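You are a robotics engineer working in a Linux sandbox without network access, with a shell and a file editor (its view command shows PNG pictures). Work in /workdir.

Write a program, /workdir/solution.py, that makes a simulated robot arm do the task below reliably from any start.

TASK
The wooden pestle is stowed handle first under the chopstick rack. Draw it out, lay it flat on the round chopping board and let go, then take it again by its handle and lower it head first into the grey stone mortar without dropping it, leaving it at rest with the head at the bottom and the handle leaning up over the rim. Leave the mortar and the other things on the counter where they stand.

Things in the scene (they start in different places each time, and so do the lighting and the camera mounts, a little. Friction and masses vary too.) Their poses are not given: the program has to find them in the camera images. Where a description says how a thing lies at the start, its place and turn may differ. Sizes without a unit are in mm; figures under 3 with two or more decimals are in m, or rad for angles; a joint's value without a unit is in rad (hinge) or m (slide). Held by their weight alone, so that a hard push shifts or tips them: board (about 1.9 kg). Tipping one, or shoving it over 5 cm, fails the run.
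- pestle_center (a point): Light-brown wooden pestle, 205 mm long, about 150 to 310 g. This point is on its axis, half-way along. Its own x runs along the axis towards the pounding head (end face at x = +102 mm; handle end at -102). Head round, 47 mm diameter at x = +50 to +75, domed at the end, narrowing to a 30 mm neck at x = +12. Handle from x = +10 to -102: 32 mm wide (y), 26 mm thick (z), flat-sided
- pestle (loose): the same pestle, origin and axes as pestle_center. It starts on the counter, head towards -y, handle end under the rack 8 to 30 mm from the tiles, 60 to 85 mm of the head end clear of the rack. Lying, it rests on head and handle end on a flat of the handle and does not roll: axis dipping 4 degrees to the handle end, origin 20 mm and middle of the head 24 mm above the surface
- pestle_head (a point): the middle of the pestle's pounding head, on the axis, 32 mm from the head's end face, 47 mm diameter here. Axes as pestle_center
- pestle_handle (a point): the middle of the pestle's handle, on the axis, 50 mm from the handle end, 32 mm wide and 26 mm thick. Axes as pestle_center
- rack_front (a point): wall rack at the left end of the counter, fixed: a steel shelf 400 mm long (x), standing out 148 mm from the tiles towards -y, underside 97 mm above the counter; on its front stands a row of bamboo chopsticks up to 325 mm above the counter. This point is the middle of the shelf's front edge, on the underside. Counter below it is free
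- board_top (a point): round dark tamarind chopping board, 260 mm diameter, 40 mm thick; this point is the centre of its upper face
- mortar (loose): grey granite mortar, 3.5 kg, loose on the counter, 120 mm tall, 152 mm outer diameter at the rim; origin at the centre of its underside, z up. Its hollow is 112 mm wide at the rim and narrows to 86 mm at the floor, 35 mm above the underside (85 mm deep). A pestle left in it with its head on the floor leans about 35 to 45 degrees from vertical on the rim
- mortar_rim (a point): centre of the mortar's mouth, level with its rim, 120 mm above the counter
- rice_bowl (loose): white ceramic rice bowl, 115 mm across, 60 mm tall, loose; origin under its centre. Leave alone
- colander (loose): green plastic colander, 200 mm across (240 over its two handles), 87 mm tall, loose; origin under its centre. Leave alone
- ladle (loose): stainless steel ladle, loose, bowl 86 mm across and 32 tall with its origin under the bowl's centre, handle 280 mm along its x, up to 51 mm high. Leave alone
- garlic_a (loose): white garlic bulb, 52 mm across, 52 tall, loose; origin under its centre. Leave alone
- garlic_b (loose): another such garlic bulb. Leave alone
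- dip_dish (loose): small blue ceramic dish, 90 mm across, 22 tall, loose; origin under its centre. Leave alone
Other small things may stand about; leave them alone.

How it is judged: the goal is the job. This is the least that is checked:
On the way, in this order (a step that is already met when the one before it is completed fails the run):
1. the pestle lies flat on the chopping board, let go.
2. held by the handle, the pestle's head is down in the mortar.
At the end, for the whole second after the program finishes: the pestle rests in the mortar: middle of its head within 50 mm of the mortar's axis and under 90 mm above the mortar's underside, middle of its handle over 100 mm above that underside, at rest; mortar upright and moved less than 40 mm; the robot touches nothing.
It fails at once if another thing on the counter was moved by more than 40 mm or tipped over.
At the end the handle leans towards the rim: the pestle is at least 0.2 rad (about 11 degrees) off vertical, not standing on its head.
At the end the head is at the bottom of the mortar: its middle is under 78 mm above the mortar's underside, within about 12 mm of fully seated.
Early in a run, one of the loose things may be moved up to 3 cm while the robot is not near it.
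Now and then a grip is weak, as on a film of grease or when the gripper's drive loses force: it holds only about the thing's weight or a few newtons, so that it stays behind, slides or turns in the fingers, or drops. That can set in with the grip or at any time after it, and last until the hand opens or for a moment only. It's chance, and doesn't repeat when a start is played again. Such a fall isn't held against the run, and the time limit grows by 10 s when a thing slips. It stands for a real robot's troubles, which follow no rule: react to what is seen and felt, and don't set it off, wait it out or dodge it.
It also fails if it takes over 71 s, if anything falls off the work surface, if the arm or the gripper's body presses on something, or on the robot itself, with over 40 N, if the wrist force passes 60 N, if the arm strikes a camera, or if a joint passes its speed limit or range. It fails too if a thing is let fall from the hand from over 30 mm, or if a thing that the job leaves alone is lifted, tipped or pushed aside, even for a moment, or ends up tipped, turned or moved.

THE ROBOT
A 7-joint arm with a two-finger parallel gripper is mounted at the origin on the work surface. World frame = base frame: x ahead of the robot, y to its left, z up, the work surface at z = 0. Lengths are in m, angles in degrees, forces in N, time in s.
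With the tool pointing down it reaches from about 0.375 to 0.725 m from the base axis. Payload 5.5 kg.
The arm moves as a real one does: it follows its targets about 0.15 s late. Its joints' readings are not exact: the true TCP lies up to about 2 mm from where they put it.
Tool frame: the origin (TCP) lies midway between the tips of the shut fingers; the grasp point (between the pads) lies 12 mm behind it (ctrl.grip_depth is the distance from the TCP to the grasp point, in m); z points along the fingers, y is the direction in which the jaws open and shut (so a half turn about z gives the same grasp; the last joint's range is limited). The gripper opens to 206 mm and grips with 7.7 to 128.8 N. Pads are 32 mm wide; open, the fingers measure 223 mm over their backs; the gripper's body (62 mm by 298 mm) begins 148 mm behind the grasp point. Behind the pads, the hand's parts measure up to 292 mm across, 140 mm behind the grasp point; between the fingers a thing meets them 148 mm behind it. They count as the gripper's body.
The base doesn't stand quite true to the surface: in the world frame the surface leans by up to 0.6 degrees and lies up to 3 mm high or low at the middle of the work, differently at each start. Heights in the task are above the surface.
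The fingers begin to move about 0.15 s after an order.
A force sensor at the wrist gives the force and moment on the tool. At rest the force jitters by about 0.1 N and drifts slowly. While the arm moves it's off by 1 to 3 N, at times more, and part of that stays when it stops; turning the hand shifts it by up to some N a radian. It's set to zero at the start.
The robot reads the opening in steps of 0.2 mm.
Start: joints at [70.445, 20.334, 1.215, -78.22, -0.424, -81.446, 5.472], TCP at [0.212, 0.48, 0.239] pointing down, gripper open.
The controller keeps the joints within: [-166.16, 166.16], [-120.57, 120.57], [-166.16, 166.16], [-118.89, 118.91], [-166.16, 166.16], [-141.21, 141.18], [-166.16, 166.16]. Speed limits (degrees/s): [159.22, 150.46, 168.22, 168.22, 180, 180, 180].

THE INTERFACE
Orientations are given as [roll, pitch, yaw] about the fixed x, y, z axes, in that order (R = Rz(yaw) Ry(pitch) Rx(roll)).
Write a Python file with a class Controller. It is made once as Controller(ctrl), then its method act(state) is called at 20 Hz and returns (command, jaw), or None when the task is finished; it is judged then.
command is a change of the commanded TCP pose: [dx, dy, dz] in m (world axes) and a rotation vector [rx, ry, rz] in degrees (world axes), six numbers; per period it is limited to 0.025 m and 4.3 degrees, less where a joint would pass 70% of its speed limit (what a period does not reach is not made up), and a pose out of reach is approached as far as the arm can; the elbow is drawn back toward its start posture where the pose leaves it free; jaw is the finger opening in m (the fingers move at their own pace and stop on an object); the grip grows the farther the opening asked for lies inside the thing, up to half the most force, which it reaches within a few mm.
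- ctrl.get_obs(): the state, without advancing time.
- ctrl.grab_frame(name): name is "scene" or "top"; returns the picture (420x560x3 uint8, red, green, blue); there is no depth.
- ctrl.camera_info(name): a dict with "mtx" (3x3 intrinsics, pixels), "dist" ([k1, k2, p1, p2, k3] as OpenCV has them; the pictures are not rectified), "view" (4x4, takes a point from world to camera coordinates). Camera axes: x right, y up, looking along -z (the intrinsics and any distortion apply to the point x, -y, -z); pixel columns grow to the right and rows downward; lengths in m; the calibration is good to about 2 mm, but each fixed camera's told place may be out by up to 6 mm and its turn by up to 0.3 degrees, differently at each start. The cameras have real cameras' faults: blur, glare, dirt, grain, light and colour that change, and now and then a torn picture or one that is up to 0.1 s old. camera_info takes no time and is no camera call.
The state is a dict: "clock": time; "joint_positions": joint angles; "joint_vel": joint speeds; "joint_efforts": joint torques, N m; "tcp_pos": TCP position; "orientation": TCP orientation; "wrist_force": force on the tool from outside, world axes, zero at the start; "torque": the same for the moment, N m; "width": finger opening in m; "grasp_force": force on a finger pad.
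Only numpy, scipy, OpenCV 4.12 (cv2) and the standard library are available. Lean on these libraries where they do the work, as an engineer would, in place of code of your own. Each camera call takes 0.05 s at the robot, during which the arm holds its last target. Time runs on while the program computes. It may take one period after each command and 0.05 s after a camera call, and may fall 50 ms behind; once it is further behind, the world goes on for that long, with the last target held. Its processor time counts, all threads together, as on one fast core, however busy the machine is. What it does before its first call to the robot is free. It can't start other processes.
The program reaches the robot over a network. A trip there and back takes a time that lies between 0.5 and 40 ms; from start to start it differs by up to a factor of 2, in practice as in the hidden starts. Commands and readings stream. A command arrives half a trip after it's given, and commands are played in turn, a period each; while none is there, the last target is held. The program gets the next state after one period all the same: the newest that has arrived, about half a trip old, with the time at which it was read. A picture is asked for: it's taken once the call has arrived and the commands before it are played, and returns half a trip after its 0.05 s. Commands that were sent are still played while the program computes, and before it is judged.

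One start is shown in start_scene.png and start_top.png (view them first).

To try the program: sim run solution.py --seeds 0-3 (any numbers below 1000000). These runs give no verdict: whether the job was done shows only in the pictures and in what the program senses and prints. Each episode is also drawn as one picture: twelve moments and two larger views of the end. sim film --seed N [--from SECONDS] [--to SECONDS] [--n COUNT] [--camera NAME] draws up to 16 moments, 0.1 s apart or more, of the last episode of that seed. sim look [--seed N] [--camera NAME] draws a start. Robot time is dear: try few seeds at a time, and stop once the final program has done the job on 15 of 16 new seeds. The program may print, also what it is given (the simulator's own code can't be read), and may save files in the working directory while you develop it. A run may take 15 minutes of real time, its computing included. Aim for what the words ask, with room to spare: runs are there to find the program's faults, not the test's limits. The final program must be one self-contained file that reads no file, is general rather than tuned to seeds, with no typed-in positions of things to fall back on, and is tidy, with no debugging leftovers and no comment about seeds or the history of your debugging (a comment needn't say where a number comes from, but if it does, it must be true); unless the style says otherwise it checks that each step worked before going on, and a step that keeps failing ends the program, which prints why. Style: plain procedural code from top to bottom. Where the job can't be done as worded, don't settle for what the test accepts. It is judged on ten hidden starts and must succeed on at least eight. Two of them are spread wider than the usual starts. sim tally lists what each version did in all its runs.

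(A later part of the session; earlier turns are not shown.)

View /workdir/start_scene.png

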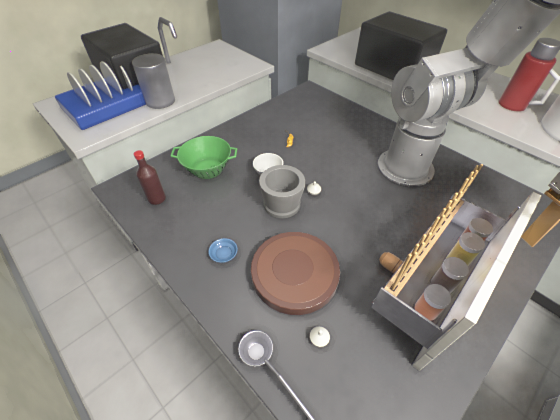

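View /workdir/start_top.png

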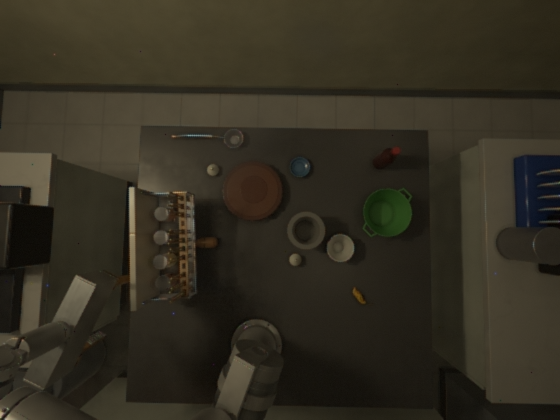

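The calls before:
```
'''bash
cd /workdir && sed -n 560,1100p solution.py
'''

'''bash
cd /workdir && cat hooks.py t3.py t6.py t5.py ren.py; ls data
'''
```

```text


def post_distance(points, centre, radius, top):
    side, above = off_centre(points, centre) - radius, points[..., 2] - top
    return np.hypot(np.maximum(side, 0), np.maximum(above, 0)) + np.minimum(np.maximum(side, above), 0)


def shortfall(values, least):
    """For each pose, the square of the worst lack in cm."""
    lack = 100 * np.maximum(least - values, 0)
    return lack.reshape(len(lack), -1).max(axis=1) ** 2


def trouble(job, poses, grip=None, floor=-1.0):
    """Cost of each pose for nearing the arm's limits or an obstacle, or for dipping below floor."""
    joints, span = arm_joints(poses)
    bend, last = np.degrees(joints[:, 4]), np.degrees(joints[:, 5])
    cost = 2.5 * shortfall(span, 0.445) + 2 * shortfall(-span, -0.78)
    cost += shortfall(np.c_[bend - 25, 128 - bend, 150 - abs(last)] / 300, 0)
    to_rack = np.linalg.inv(job.rack)
    turned = turns(poses).transpose(0, 2, 1)
    hand = HAND_POINTS @ turned + poses[:, None, :3]
    cost += shortfall(box_distance(place(to_rack, hand), (-0.215, 0, 0.08), (0.215, 0.17, RACK_TOP)), 0.03)
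    cost += 2 * shortfall(post_distance(hand, job.mortar, RIM_OUTER, RIM_TOP), 0.01)
    cost += shortfall(post_distance(hand, np.zeros(3), 0.17, 2.0), 0.03)
    cost += shortfall(hand[..., 2], floor)
    if grip is not None:
        axis = on_axis(grip, PESTLE_X) @ turned + poses[:, None, :3]
        by_rack = place(to_rack, axis)
        shelf = box_distance(by_rack, (-0.215, 0, SHELF_UNDERSIDE), (0.215, 0.17, RACK_TOP))
        tiles = box_distance(by_rack, (-0.215, 0.16, -1), (0.215, 0.3, RACK_TOP))
        cost += 6 * shortfall(np.minimum(shelf, tiles) - PESTLE_R, 0.012)
        cost += 3 * shortfall(post_distance(axis, job.mortar, RIM_OUTER, RIM_TOP) - PESTLE_R, 0.02)
        cost += shortfall(axis[..., 2] - PESTLE_R, floor)
    return cost


def plan_path(job, corners, floor, count=20):
    """Relax the line through the corners into a short, smooth path with little trouble."""
    scale = 100 * POSE_SCALE
    corners = np.array(corners) * scale
    length = np.r_[0, np.cumsum(np.linalg.norm(np.diff(corners, axis=0), axis=1) + 1e-6)]
    path = np.array([np.interp(np.linspace(0, length[-1], count), length, c) for c in corners.T]).T
    nudges = 1e-3 * np.vstack([np.zeros(6), np.eye(6)])
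    pull, stiffness = np.array([0.15, 0.5]) * count / max(length[-1], 1)

    def cost_and_slope(inner):
        path[1:-1] = inner.reshape(-1, 6)
        nudged = (path[1:-1] + nudges[:, None]).reshape(-1, 6) / scale
        costs = trouble(job, nudged, job.grip, floor).reshape(len(nudges), -1)
        steps, bends = np.diff(path, axis=0), np.diff(path, 2, axis=0)
        slope = (costs[1:] - costs[0]).T / 1e-3 - 2 * pull * bends
        slope += 2 * stiffness * np.diff(np.pad(bends, ((1, 1), (0, 0))), 2, axis=0)
        return costs[0].sum() + pull * (steps ** 2).sum() + stiffness * (bends ** 2).sum(), slope.ravel()

    best = minimize(cost_and_slope, path[1:-1].ravel(), jac=True, method="L-BFGS-B",
                    options=dict(maxiter=70, ftol=1e-4))
    path[1:-1] = best.x.reshape(-1, 6)
    return path / scale


def effort(poses, start):
    return 5 * np.linalg.norm((poses - start) * POSE_SCALE, axis=1)


def vantage(job, near, points, floor):
    """A pose close to near, and above floor, from which the arm leaves the points in the cameras' sight."""
    offsets = np.arange(-0.3, 0.31, 0.06)
    poses = np.array([(near[0] + dx, near[1] + dy, floor + dz, near[3], tilt, 0) for dx in offsets for dy in offsets
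                      for dz in (0.03, 0.09, 0.16) for tilt in (near[4], 0)])
    cost = trouble(job, poses) + 2 * effort(poses, near)
    poses, cost = poses[cost < 12 + cost.min()], cost[cost < 12 + cost.min()]
    in_hand = np.vstack([box((0,), np.linspace(-0.12, 0.12, 5), (0.2,)), box((0,), (0,), (0.3, 0.38)),
                         box((0,), (-0.045, 0.045), (0.01, 0.06, 0.11))])
    elbow = Rotation.from_euler("ZY", arm_joints(poses)[0][:, :2]).apply((0, 0.05, UPPER_ARM)) + SHOULDER_HEIGHT * UP
    balls = np.concatenate([in_hand @ turns(poses).transpose(0, 2, 1) + poses[:, None, :3],
                            np.linspace(backed(poses, HAND_LENGTH)[:, :3], elbow, 5, axis=1)], axis=1)
    radii = np.array([0.065] * 7 + [0.03] * 6 + [0.14] + [0.12] * 4)
    for name, weight in zip(CAMERAS, (12, 3)):
        rays = np.linalg.inv(job.ctrl.camera_info(name)["view"])[:3, 3] - points
        rays /= np.linalg.norm(rays, axis=1, keepdims=True)
        d = balls[:, :, None] - points
        gaps = np.linalg.norm(d - (d * rays).sum(axis=-1, keepdims=True) * rays, axis=-1) - radii[:, None]
        cost += weight * np.clip(1 - gaps.min(axis=1) / 0.02, 0, 1).mean(axis=1)
    return poses[np.argmin(cost)]


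def holding(grip, pestle, centre, yaws):
    """Hand poses of the given yaws that hold the pestle as given, but for a turn about centre."""
    hand = pestle @ np.linalg.inv(grip)
    yaw, tilt, roll = Rotation.from_matrix(hand[:3, :3]).as_euler("ZYX")
    points = Rotation.from_euler("z", (yaws - yaw)[:, None]).apply(hand[:3, 3] - centre) + centre
    return np.c_[points, yaws, np.tile((tilt, roll), (len(yaws), 1))]


def tip_drop(job, tilt):
    """How far the fingers' lowest corner is below the grasp point."""
    return job.ctrl.grip_depth * np.cos(tilt) + 0.016 * abs(np.sin(tilt))


def grasps(job, pestle, places, tilts, skews=(0.0,)):
    """Grasps across the pestle, with their costs. A positive tilt leans the hand towards the head.
    The first of the places and of the skews is preferred."""
    x, tilt, skew, half = np.array(list(product(places, tilts, skews, range(-2, 3)))).T
    poses = np.c_[on_axis(pestle, x), yaw_of(pestle) + skew + half * np.pi, tilt * (-1) ** half, 0 * x]
    tips = box((-0.018, 0, 0.018), (-0.045, 0, 0.045), (-job.ctrl.grip_depth,))
    tips = tips @ turns(poses).transpose(0, 2, 1) + poses[:, None, :3]
    ground = support_height(job, tips).max(axis=1)
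    cells = np.moveaxis((tips[..., :2] - MAP_LOW) / CELL, -1, 0)
    crowded = map_coordinates(job.clutter, cells, order=1).max(axis=1) * (poses[:, 2] < 0.1)
    wanted = poses[:, 2] - 0.003
    poses[:, 2] = np.maximum(wanted, ground + tip_drop(job, tilt) + 0.004)
    cost = trouble(job, poses) + trouble(job, backed(poses, 0.06)) + 20 * shortfall(wanted - poses[:, 2], -0.009)
    return poses, cost + 30 * crowded + 60 * abs(x - places[0]) + 25 * abs(skew)


def handle_grasps(job, pestle):
    """Grasps on the handle. Leaning back from the head spares the hand a steep tilt at the mortar."""
    square_on = np.pi / 2 - lean_of(pestle)
    poses, cost = grasps(job, pestle, (-0.052, -0.07, -0.035), square_on + np.radians([-28, -20, -13, -6, 0, 10]))
    return poses, cost + 8 * abs(turns(poses)[:, :, 2] @ pestle[:3, 0] + np.sin(np.radians(20)))


def choose_head_grasp(job, pestle):
    """The grasp on the head, leaning away from the rack as far as is needed and in reach."""
    tilts, skews = np.radians(np.arange(-10, 31, 2.5)), np.radians([0, -7, 7])
    poses, cost = grasps(job, pestle, (0.064, 0.072, 0.056), tilts, skews)
    cost += 0.3 * effort(poses, job.pose) + 2 * abs(abs(poses[:, 4]) - np.radians(20))
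    return poses[np.argmin(cost)], cost.min()


def choose_handle_grasp(job, pestle):
    """The grasp on the handle that is easy both to reach and to go on from."""
    poses, cost = handle_grasps(job, pestle)
    cost += effort(poses, job.pose)
    order = np.argsort(cost)[:6]
    onward = [choose_seat(job, np.linalg.inv(matrix(poses[k])) @ pestle, poses[k], [30])[1] for k in order]
    k = order[np.argmin(cost[order] + onward)]
    return poses[k], cost[k]


def choose_lay(job):
    """The hand pose that lays the pestle in the middle of the board with its handle in reach."""
    flat = frame(job.board + (BOARD_TOP + LYING_HEIGHT) * UP, 0, LYING_PITCH)
    poses = holding(job.grip, flat, job.board, HAND_YAWS)
    cost = trouble(job, poses, job.grip) + effort(poses, job.pose)
    order = np.argsort(cost)[:24:2]
    onward = []
    for k in order:
        next_poses, next_cost = handle_grasps(job, matrix(poses[k]) @ job.grip)
        onward.append((next_cost + effort(next_poses, poses[k])).min())
    return poses[order[np.argmin(cost[order] + onward)]]


def choose_seat(job, grip, start, leans, reluctance=0.6):
    """The hand pose that puts the head on the mortar's floor at one of the leans (degrees), and its cost."""
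    def seats(lean):
        head = job.mortar + (0.012 * np.sin(np.radians(lean)), 0, SEATED_HEAD)
        return holding(grip, pestle_at(head, 0, np.radians(90 - lean)), job.mortar, HAND_YAWS)

    poses = np.vstack([seats(lean) for lean in leans])
    cost = trouble(job, poses) + trouble(job, moved(poses, MORTAR_HOVER * UP)) + reluctance * effort(poses, start)
    cost += np.tile(trouble(job, seats(40)), len(leans)) + 4 * np.maximum(abs(poses[:, 4]) - np.radians(45), 0)
    return poses[np.argmin(cost)], cost.min()


# ---------------------------------------------------------------- moving

def measured_pose(job):
    """The hand's actual pose, its yaw on the turn that the last joint is on."""
    R = Rotation.from_euler("xyz", job.state["orientation"], degrees=True).as_matrix() @ TOOL_TO_HAND
    pose = np.r_[job.state["tcp_pos"] + job.ctrl.grip_depth * R[:, 2], Rotation.from_matrix(R).as_euler("ZYX")]
    q = np.radians(job.state["joint_positions"])
    rough = q[0] + 0.7 * q[2] - q[6]
    pose[3] = rough + wrap(pose[3] - rough)
    return pose


def dropped(job):
    return job.grip is not None and job.state["width"] < EMPTY_WIDTH


def command(job, pose):
    shift = backed(pose, -job.ctrl.grip_depth) - backed(job.pose, -job.ctrl.grip_depth)
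    turn = Rotation.from_matrix(turns(pose) @ turns(job.pose).T).as_rotvec(degrees=True)
    job.pose = pose
    yield np.r_[shift[:3], turn], job.jaw


def wait(job, seconds):
    for _ in range(round(seconds / PERIOD)):
        yield np.zeros(6), job.jaw


def settle(job):
    """Wait for the arm to stop; True if it stands where it was sent."""
    yield from wait(job, 0.2)
    for _ in range(12):
        if np.abs(job.state["joint_vel"]).max() < 2.5:
            break
        yield from wait(job, PERIOD)
    actual = measured_pose(job)
    if np.linalg.norm((actual - job.pose) * POSE_SCALE) < 0.007:
        return True
    job.pose = actual
    return False


def set_jaw(job, opening):
    job.jaw = opening
    yield from wait(job, 0.25)
    for _ in range(20):
        before = job.state["width"]
        yield from wait(job, 0.1)
        if abs(job.state["width"] - before) < 0.001:
            break


def follow(job, poses, speed, force_limit=20.0, recoil=0.004):
    """Move smoothly through the poses. Returns False, having stopped, on losing the pestle or on
    a contact; job.push is then the direction of the force, to which the hand has given way."""
    poses = np.vstack([job.pose, poses])
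    path = CubicSpline(np.linspace(0, 1, len(poses)), poses, bc_type="natural")(np.linspace(0, 1, 80))
    steps = np.diff(path, axis=0)
    joint_steps = abs(np.diff(arm_joints(path)[0], axis=0))
    times = np.max([np.linalg.norm(steps[:, :3], axis=1) / speed,
                    np.linalg.norm(steps[:, 3:], axis=1) / min(np.radians(75), 6 * speed),
                    (joint_steps / np.radians([70, 70, 75, 85, 85, 95])).max(axis=1)], axis=0)
    times = np.r_[0, np.cumsum(times + 1e-6)]
    ramp = np.hanning(2 + int(np.clip(50 * speed, 2, 11)))
    progress = np.convolve(np.ones(int(times[-1] / PERIOD) + 1), ramp).cumsum()
    if speed < 0.1:
        # The arm trails its target, so a careful move is watched until it has caught up.
        progress = np.pad(progress, (0, 6), mode="edge")
    first_load = job.state["wrist_force"] - job.free_force
    for t in progress / progress[-1] * times[-1]:
        yield from command(job, np.array([np.interp(t, times, c) for c in path.T]))
        load = job.state["wrist_force"] - job.free_force
        growing = np.linalg.norm(load) > np.linalg.norm(first_load) + 1
        if growing and np.linalg.norm((load - first_load) / force_limit) > 1:
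            job.push = load / np.linalg.norm(load)
            yield from glide(job, moved(measured_pose(job), recoil * job.push))
            return False
        if dropped(job):
            yield from settle(job)
            return False
    return True


def glide(job, pose):
    """Go to a nearby pose as fast as the commands allow, and stop there."""
    count = int(np.linalg.norm((pose - job.pose) * POSE_SCALE) / 0.018) + 1
    for between in np.linspace(job.pose, pose, count + 1)[1:]:
        yield from command(job, between)
    yield from wait(job, 0.15)
    yield from settle(job)


def travel(job, corners, floor, speed=0.35):
    """Go to the last of the corners on a planned path; True on arriving."""
    goal = corners[-1]
    overhead = [at_height(job.pose, OVER_RACK), at_height(goal, OVER_RACK), goal]
    for route in (corners, overhead):
        path = plan_path(job, [job.pose, *route], floor)
        costs = trouble(job, path, job.grip)
        if costs.max() < min(max(costs[0], costs[-1]) + 6, 60):
            arrived = yield from follow(job, path[1:], speed)
            if arrived and not (yield from settle(job)):
                arrived = (yield from follow(job, [goal], 0.1)) and (yield from settle(job))
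            if arrived:
                job.free_force = job.state["wrist_force"].copy()
            return arrived
    raise Failure("no clear path was found for the arm")


def feel_down(job, pose, above, below, speed):
    """Go briskly to just above pose, then creep down until a touch or until below it.
    Returns how far above pose the hand has stopped."""
    if (yield from follow(job, [moved(pose, above * UP)], 0.055, 7.0)):
        yield from follow(job, [moved(pose, -below * UP)], speed, 3.0)
    return measured_pose(job)[2] - pose[2]


# ---------------------------------------------------------------- the job

def in_mortar(job, pestle):
    head = on_axis(pestle, HEAD_X)
    return off_centre(head, job.mortar) < 0.04 and head[2] < SEATED_HEAD + 0.012


def flat_on_board(job, pestle):
    ends = on_axis(pestle, np.array([-0.1, 0.075]))
    return off_centre(ends, job.board).max() < BOARD_RADIUS - 0.005 and abs(pestle[2, 0]) < 0.15


def choose_grasp(job, pestle, part):
    return (choose_head_grasp if part == "head" else choose_handle_grasp)(job, pestle)


def locate(job, expected, part):
    """Get the arm out of the cameras' way, near the next grasp if there is one, and find the pestle."""
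    near = job.pose
    if part is not None:
        grasp, cost = choose_grasp(job, expected, part)
        if cost < 40:
            near = backed(grasp, 0.1)
    points = on_axis(expected, np.linspace(-0.1, 0.1, 5))
    points = points[place(np.linalg.inv(job.rack), points)[:, 1] < 0.03]
    points = np.vstack([points, on_axis(expected, 0.1), job.mortar + RIM_TOP * UP])
    whole_counter = box(np.linspace(0.3, 0.75, 4), np.linspace(-0.45, 0.25, 6), (0.03,))
    floor = max(RIM_TOP, top_of(expected) + 0.02)
    for wanted in (points, points, whole_counter):
        goal = vantage(job, near, wanted, floor)
        height = max(job.pose[2], goal[2])
        yield from travel(job, [at_height(job.pose, height), at_height(goal, height), goal], floor)
        pestle = find_pestle(job, look(job))
        if pestle is not None:
            return pestle
    raise Failure("the pestle is not to be seen")


def let_go(job):
    """Open the hand and draw it back; returns where the pestle was last believed to be."""
    pestle = matrix(measured_pose(job)) @ job.grip
    if dropped(job):
        pestle = resting_pestle(job, *on_axis(pestle, HEAD_X)[:2], yaw_of(pestle))
    job.grip = None
    yield from set_jaw(job, max(job.state["width"] + 0.028, 0.06))
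    yield from follow(job, [backed(job.pose, 0.06)], 0.2)
    return pestle


def choose_part(job, pestle, wanted):
    """The part to grip and the grasp: the wanted part, unless a slip has left it hard to get at."""
    grasp, cost = choose_grasp(job, pestle, wanted)
    part = wanted
    if cost > 30:
        other = "head" if wanted == "handle" else "handle"
        other_grasp, other_cost = choose_grasp(job, pestle, other)
        if other_cost < cost - 10:
            part, grasp, cost = other, other_grasp, other_cost
    if cost > 60:
        raise Failure("the pestle lies where it cannot be gripped")
    return part, grasp


def take(job, pestle, part, grasp):
    """Grip the pestle by its "head" or "handle". Returns None, or what went wrong."""
    opening, narrowest, widest = JAW_WIDTHS[part]
    job.jaw = opening
    if not (yield from travel(job, [backed(grasp, 0.06)], top_of(pestle) + 0.01)):
        return f"the arm did not get to the {part}"
    if (yield from feel_down(job, grasp, 0.006, 0.0, 0.008)) > 0.012:
        problem = f"the fingers struck something by the {part}"
    else:
        problem = f"the grip on the {part} was not sound"
        for _ in range(2):
            yield from set_jaw(job, 0.0)
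            fits = narrowest < job.state["width"] < widest
            if fits and job.state["grasp_force"] > 30:
                job.grip = np.linalg.inv(matrix(measured_pose(job))) @ pestle
                return None
            yield from set_jaw(job, opening)
            if not fits:
                break
    yield from follow(job, [backed(job.pose, 0.06)], 0.15)
    return problem


def lay_on_board(job):
    """Carry the held pestle to the board and rest it there. Returns None, or what went wrong."""
    yield from follow(job, [moved(job.pose, 0.036 * UP)], 0.12)
    for _ in range(5):
        if dropped(job):
            break
        lay, board = choose_lay(job), job.board
        corners = [moved(lay, 0.04 * UP)]
        depth = place(np.linalg.inv(job.rack), on_axis(matrix(job.pose) @ job.grip, PESTLE_X))[:, 1].max()
        if depth > 0:
            corners.insert(0, moved(job.pose, -depth * job.rack[:3, 1] + 0.02 * UP))
        if not (yield from travel(job, corners, 0.058, 0.2)):
            continue
        # From here the cameras show that the pestle has slipped but not well by how much,
        # so a slip only calls for more care, and is then measured by touch.
        slipped = find_grip(job, look(job)) is not job.grip
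        if job.board is not board:
            lay = moved(lay, job.board - board)
            if not (yield from travel(job, [moved(lay, 0.04 * UP)], 0.058, 0.2)):
                continue
        early = yield from feel_down(job, lay, 0.024 if slipped else 0.01, 0.008, 0.01)
        if dropped(job):
            break
        if early < 0.016:
            return None
        # The free end has touched first, so it hangs lower than was thought.
        job.grip = frame((0, 0, 0), 0, np.sign(job.grip[0, 3]) * early / 0.16) @ job.grip
    if dropped(job):
        return "the pestle slipped from the hand on the way to the board"
    raise Failure("the pestle cannot be brought down flat on the board")


def lean_on_rim(job):
    """Swing the held pestle about its head until it touches the rim."""
    pestle = matrix(job.pose) @ job.grip
    head, start = on_axis(pestle, HEAD_X), lean_of(pestle)
    for end, speed, limit in ((np.radians(27), 0.08, 5.0), (np.radians(44), 0.02, 3.0)):
        if start < end - 0.03:
            arc = [holding(job.grip, pestle_at(head, 0, np.pi / 2 - lean), head, job.pose[3:4])[0]
                   for lean in np.linspace(start, end, 5)[1:]]
            if not (yield from follow(job, arc, speed, (limit, limit, 10.0), 0.001)):
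                break
            start = end


def stand_in_mortar(job):
    """Carry the held pestle to the mortar and seat it there. Returns None, or what went wrong."""
    lift = MORTAR_HOVER if job.pose[2] > RIM_TOP else 0.04
    yield from follow(job, [moved(job.pose, lift * UP)], 0.15)
    first_grip, leans, nudge = job.grip, [30], np.zeros(3)
    for _ in range(3):
        if dropped(job):
            break
        hover = moved(choose_seat(job, job.grip, job.pose, leans)[0], MORTAR_HOVER * UP)
        risen = at_height(job.pose, hover[2] - 0.03)
        risen[4] = (job.pose[4] + hover[4]) / 2
        yield from travel(job, [risen, hover], 0.1, 0.25)
        if dropped(job):
            break
        seen_grip = find_grip(job, look(job))
        if seen_grip is not job.grip:
            # It has slipped: take it in at about the lean it has, which also suits one hanging loose.
            job.grip, leans, nudge = seen_grip, list(range(0, 31, 3)), np.zeros(3)
        seat = moved(choose_seat(job, job.grip, moved(job.pose, -MORTAR_HOVER * UP), leans, 3.0)[0], nudge)
        if np.linalg.norm((moved(seat, MORTAR_HOVER * UP) - job.pose) * POSE_SCALE) > 0.006:
            if not (yield from travel(job, [moved(seat, MORTAR_HOVER * UP)], 0.1, 0.2)):
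                continue
        early = yield from feel_down(job, seat, 0.013 if job.grip is first_grip else 0.022, 0.015, 0.013)
        if dropped(job):
            break
        if early < 0.02:
            yield from lean_on_rim(job)
            return None
        nudge = nudge + 0.01 * job.push * (1, 1, 0)
        yield from follow(job, [at_height(job.pose, seat[2] + MORTAR_HOVER)], 0.12)
    if dropped(job):
        return "the pestle slipped from the hand on the way to the mortar"
    yield from lay_on_board(job)
    return "the pestle's head did not get down to the mortar's floor"


def rise_from_start(job):
    """Rise above the rack before narrowing the jaws, since the tiles may stand between the fingers."""
    for _ in range(3):
        if (yield from follow(job, [at_height(job.pose, OVER_RACK)], 0.3, 12.0)):
            job.jaw = JAW_WIDTHS["head"][0]
            yield from wait(job, 0.2)
            return
    raise Failure("the hand cannot rise from its start")


def do_the_job(job):
    job.pose, job.jaw = measured_pose(job), job.state["width"]
    pestle = survey(job)
    yield from rise_from_start(job)

    # Each round looks at the pestle, which checks the round before, and does what is due next.
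    laid = seated = False
    part, problem = "head", None
    for _ in range(8):
        pestle = yield from locate(job, pestle, None if seated else part)
        if seated and in_mortar(job, pestle) and lean_of(pestle) > np.radians(15):
            print("Done: the pestle leans in the mortar.")
            return
        laid, seated = laid or flat_on_board(job, pestle), False

        part, grasp = choose_part(job, pestle, "handle" if laid else "head")
        problem = yield from take(job, pestle, part, grasp)
        if problem is None:
            if laid and part == "handle":
                problem = yield from stand_in_mortar(job)
                seated = problem is None
            else:
                problem = yield from lay_on_board(job)
            pestle = yield from let_go(job)
        if problem is None:
            part = "handle"
        else:
            print(f"Trying again: {problem}.")
    raise Failure(problem or "the pestle does not stay where it is put")


class Controller:
    def __init__(self, ctrl):
        self.job = SimpleNamespace(
            ctrl=ctrl, state=None,
            pose=None, jaw=None, grip=None,             # commanded hand pose and opening; held pestle
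            free_force=np.zeros(3), push=np.zeros(3),   # wrist force clear of contact; last contact
            rack=None, board=None, mortar=None, clutter=np.zeros(MAP_SHAPE),
            camera_shift={}, empty_scene={})
        self.steps = do_the_job(self.job)

    def act(self, state):
        self.job.state = state
        try:
            return next(self.steps, None)
        except Failure as why:
            print(f"Giving up: {why}.")
            return None
```

```text

# ---- development hooks
import pickle as _pk, time as _tm, os as _os
np.set_printoptions(suppress=True, linewidth=200, precision=3)
_REC = []; _LOG = []
def _n(job, *a): print("%.1f" % job.state["clock"], *a)
def _d(T): return None if T is None else (on_axis(T, HEAD_X), round(np.degrees(yaw_of(T))), round(np.degrees(lean_of(T))))
_tv = take_view
def take_view(job, name):
    class Spy:
        grip_depth = job.ctrl.grip_depth
        def __init__(s, c): s.c = c; s.f = []
        def camera_info(s, n): return s.c.camera_info(n)
        def grab_frame(s, n): s.f.append(s.c.grab_frame(n)); return s.f[-1]
    c = job.ctrl; job.ctrl = Spy(c); v = _tv(job, name); fr = job.ctrl.f; job.ctrl = c
    if name == 'top': _REC.append(dict(fr={}, info={}, st=job.state, grip=job.grip))
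    _REC[-1]['fr'][name] = fr; _REC[-1]['info'][name] = c.camera_info(name)
    return v
_fp = find_pestle
def find_pestle(job, views):
    T = _fp(job, views); m = None if T is None else [(round(a.sum()), round(float(a[w > .2].sum() / max(a.sum(), 1)), 2)) for _, a, w in (outline_pixels(v, T) for v in views)]
    _n(job, 'see', _d(T), m, 'B', job.board[:2], 'M', job.mortar[:2]); return T
_fg = find_grip
def find_grip(job, views):
    g = _fg(job, views); H = matrix(measured_pose(job))
    _n(job, 'inhand', 'same' if g is job.grip else ('CHANGED', _d(H @ job.grip), _d(H @ g)), round(job.state['width'], 4), round(job.state['grasp_force']), 'B', job.board[:2], 'M', job.mortar[:2]); return g
_fo = follow
def follow(job, poses, speed, force_limit=20.0, recoil=0.004):
    ok = yield from _fo(job, poses, speed, force_limit, recoil)
    if not ok:
        H = matrix(measured_pose(job))
        _n(job, 'stop', 'DROPPED' if dropped(job) else job.push.round(1), 'lim', force_limit, 'z', round(job.pose[2], 4), '' if job.grip is None else _d(H @ job.grip), job.state['wrist_force'].round(1))
    return ok
_tk = take
def take(job, pestle, part, grasp):
    r = yield from _tk(job, pestle, part, grasp)
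    _n(job, 'take', part, r, np.degrees(job.pose[3:5]).round(), round(job.state['width'], 4), round(job.state['grasp_force']), job.state['joint_positions'].round()); return r
_lg = let_go
def let_go(job):
    _n(job, 'letgo', _d(matrix(measured_pose(job)) @ job.grip), np.degrees(job.pose[3:5]).round(), round(job.state['width'], 4), round(job.state['grasp_force']))
    return (yield from _lg(job))
_act = Controller.act
def _a(self, state):
    r = _act(self, state); job = self.job
    if r is not None: r = _meddle(job, r)
    _LOG.append((state, job.pose, job.jaw))
    if r is None or (state['clock'] > 69 and not hasattr(self, 'saved')):
        self.saved = 1
        f = '/workdir/data/r%d.pkl' % _tm.time_ns(); print(f); _pk.dump(dict(rec=_REC, log=_LOG), open(f, 'wb'))
    return r
Controller.act = _a
def _meddle(job, r): return r
import solution as S,pickle,glob,time,sys,numpy as np,cv2
from solution import *
from viz import tile
np.set_printoptions(suppress=True,linewidth=200,precision=3)
class C:
    grip_depth=.0115
    def set(s,fr,info):s.fr=fr;s.info=info;s.k=0
    def grab_frame(s,n):s.k+=1;return s.fr[n][s.k%len(s.fr[n])]
    def camera_info(s,n):return s.info[n]
def draw(v,T,c,job=None):
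    c=project(v,c).astype(int);out=[]
    for im in (np.clip(v.rgb*90,0,255).astype(np.uint8)[...,::-1],np.dstack([np.clip(v.wood*90+40,0,255)]*2+[np.where(v.seen<.5,200,np.clip(v.wood*90+40,0,255))]).astype(np.uint8)):
        im=cv2.resize(cv2.getRectSubPix(im,(110,110),(float(c[0]),float(c[1]))),None,fx=2.2,fy=2.2,interpolation=cv2.INTER_CUBIC)
        if T is not None:
          for s in(HEAD_SOLID,HANDLE_SOLID):cv2.polylines(im,[cv2.convexHull((((project(v,place(T,s))-c+55)*2.2-.5)*8).astype(np.int32))],True,(0,255,0),1,shift=3)
        out.append(im)
    return out
def rep(V,T):
    if T is None:return None
    return on_axis(T,HEAD_X),round(np.degrees(yaw_of(T))),round(np.degrees(lean_of(T))),[(round(a.sum()), round(float(a[w > .2].sum() / max(a.sum(), 1)), 2)) for _, a, w in (outline_pixels(v, T) for v in V)]
if __name__=='__main__':
  fp=S.find_pestle
  def spy(job,V):
    job.V=V;return fp(job,V)
  S.find_pestle=spy
  for f in sorted(glob.glob('data/s*.pkl')):
    d=pickle.load(open(f,'rb'));c=C();c.set(d,{n:d[n+'_i'] for n in CAMERAS});job=Controller(c).job;job.state=d['st'];t=time.process_time()
    T=survey(job);print(f,c.k,rep(job.V,T),job.mortar,round(time.process_time()-t,2))
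  a=[]
  for f in sorted(glob.glob('data/a*.pkl')):
    J=pickle.load(open(f,'rb'));c=C();job=Controller(c).job
    for r in J['rec']:
        tag,fr,info,shift,st,pose=r[:6];c.set(fr,info);job.state=st;t=time.process_time();job.grip=None
        if tag=='start':T=survey(job);V=job.V
        elif tag.startswith('held'):
            E=r[6] if len(r)>6 else matrix(pose)@J['grip'];job.grip=g0=np.linalg.inv(matrix(pose))@E;V=look(job);print('  unchanged',find_grip(job,V) is g0,rep(V,E))
            job.grip=frame((0,0,0),0,.5)@g0@frame((.015,0,0));T=matrix(measured_pose(job))@find_grip(job,V)
        else: V=look(job);T=find_pestle(job,V)
        print(f,tag,rep(V,T),job.board,job.mortar,round(time.process_time()-t,2))
        if tag!='start':
          for v in V:a+=draw(v,T,T[:3,3] if T is not None else job.board)
  cv2.imwrite('m1.png',tile(a,8))
from t3 import *
for f in sorted(glob.glob('data/[bcde]0*.pkl'))[int(sys.argv[1])::4]:
    R=pickle.load(open(f,'rb'))['rec'];c=C();job=Controller(c).job;o=[]
    for k,r in enumerate(R):
        c.set(r['fr'],r['info']);job.state=r['st'];job.grip=r['grip'];t=time.process_time()
        if k==0:survey(job);continue
        V=look(job)
        if job.grip is None:
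            x=rep(V,find_pestle(job,V));o.append('NONE' if x is None else '%d/%d:'%x[1:3]+','.join('%.2f'%b for a,b in x[3] if a>60))
        else:
            g=find_grip(job,V);o.append('same' if g is job.grip else 'CHG%d'%np.degrees(lean_of(matrix(measured_pose(job))@g)))
    print(f[5:9],*o,round(time.process_time()-t,2))
from t3 import *
a=[];cv=S.convincing
for f,ks in (('c013',[0,1]),('e017',[3,5]),('b004',[5])):
    R=pickle.load(open('data/%s.pkl'%f,'rb'))['rec'];c=C();job=Controller(c).job
    for k,r in enumerate(R):
        c.set(r['fr'],r['info']);job.state=r['st'];job.grip=r['grip']
        if k==0:survey(job)
        V=look(job)
        if k in ks:
            if job.grip is not None:T=matrix(measured_pose(job))@job.grip
            else:
                S.convincing=lambda v,p:True;T=find_pestle(job,V);S.convincing=cv
            print(f,k,rep(V,T))
            for v in V:a+=[cv2.resize(x,None,fx=1.6,fy=1.6) for x in draw(v,T,T[:3,3])]
cv2.imwrite('m1.png',tile(a,4))
import re,os,sys
t=open('run.log').read()
for blk in re.split(r'(?m)^(?=seed \d+:)',t):
    m=re.search(r'^seed (\d+):.*?(/workdir/data/r\d+\.pkl)',blk,re.S)
    if m and os.path.exists(m[2]): os.rename(m[2],'data/%s%03d.pkl'%(sys.argv[1],int(m[1])))
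a002.pkl
a009.pkl
a011.pkl
b000.pkl
b001.pkl
b003.pkl
b004.pkl
b005.pkl
b006.pkl
b008.pkl
b010.pkl
b012.pkl
c007.pkl
c013.pkl
c014.pkl
c015.pkl
d010.pkl
d016.pkl
d017.pkl
d018.pkl
d019.pkl
e011.pkl
e016.pkl
e017.pkl
e020.pkl
e021.pkl
e022.pkl
e023.pkl
e024.pkl
e025.pkl
f011.pkl
f016.pkl
f026.pkl
f027.pkl
g016.pkl
g026.pkl
h1007.pkl
jobs.pk
kin.pkl
s00.pkl
s01.pkl
s02.pkl
s03.pkl
s04.pkl
s05.pkl
s06.pkl
s07.pkl
s08.pkl
s09.pkl
s10.pkl
s11.pkl
s12.pkl
s13.pkl
s14.pkl
s15.pkl
s16.pkl
s17.pkl
s18.pkl
s19.pkl
```

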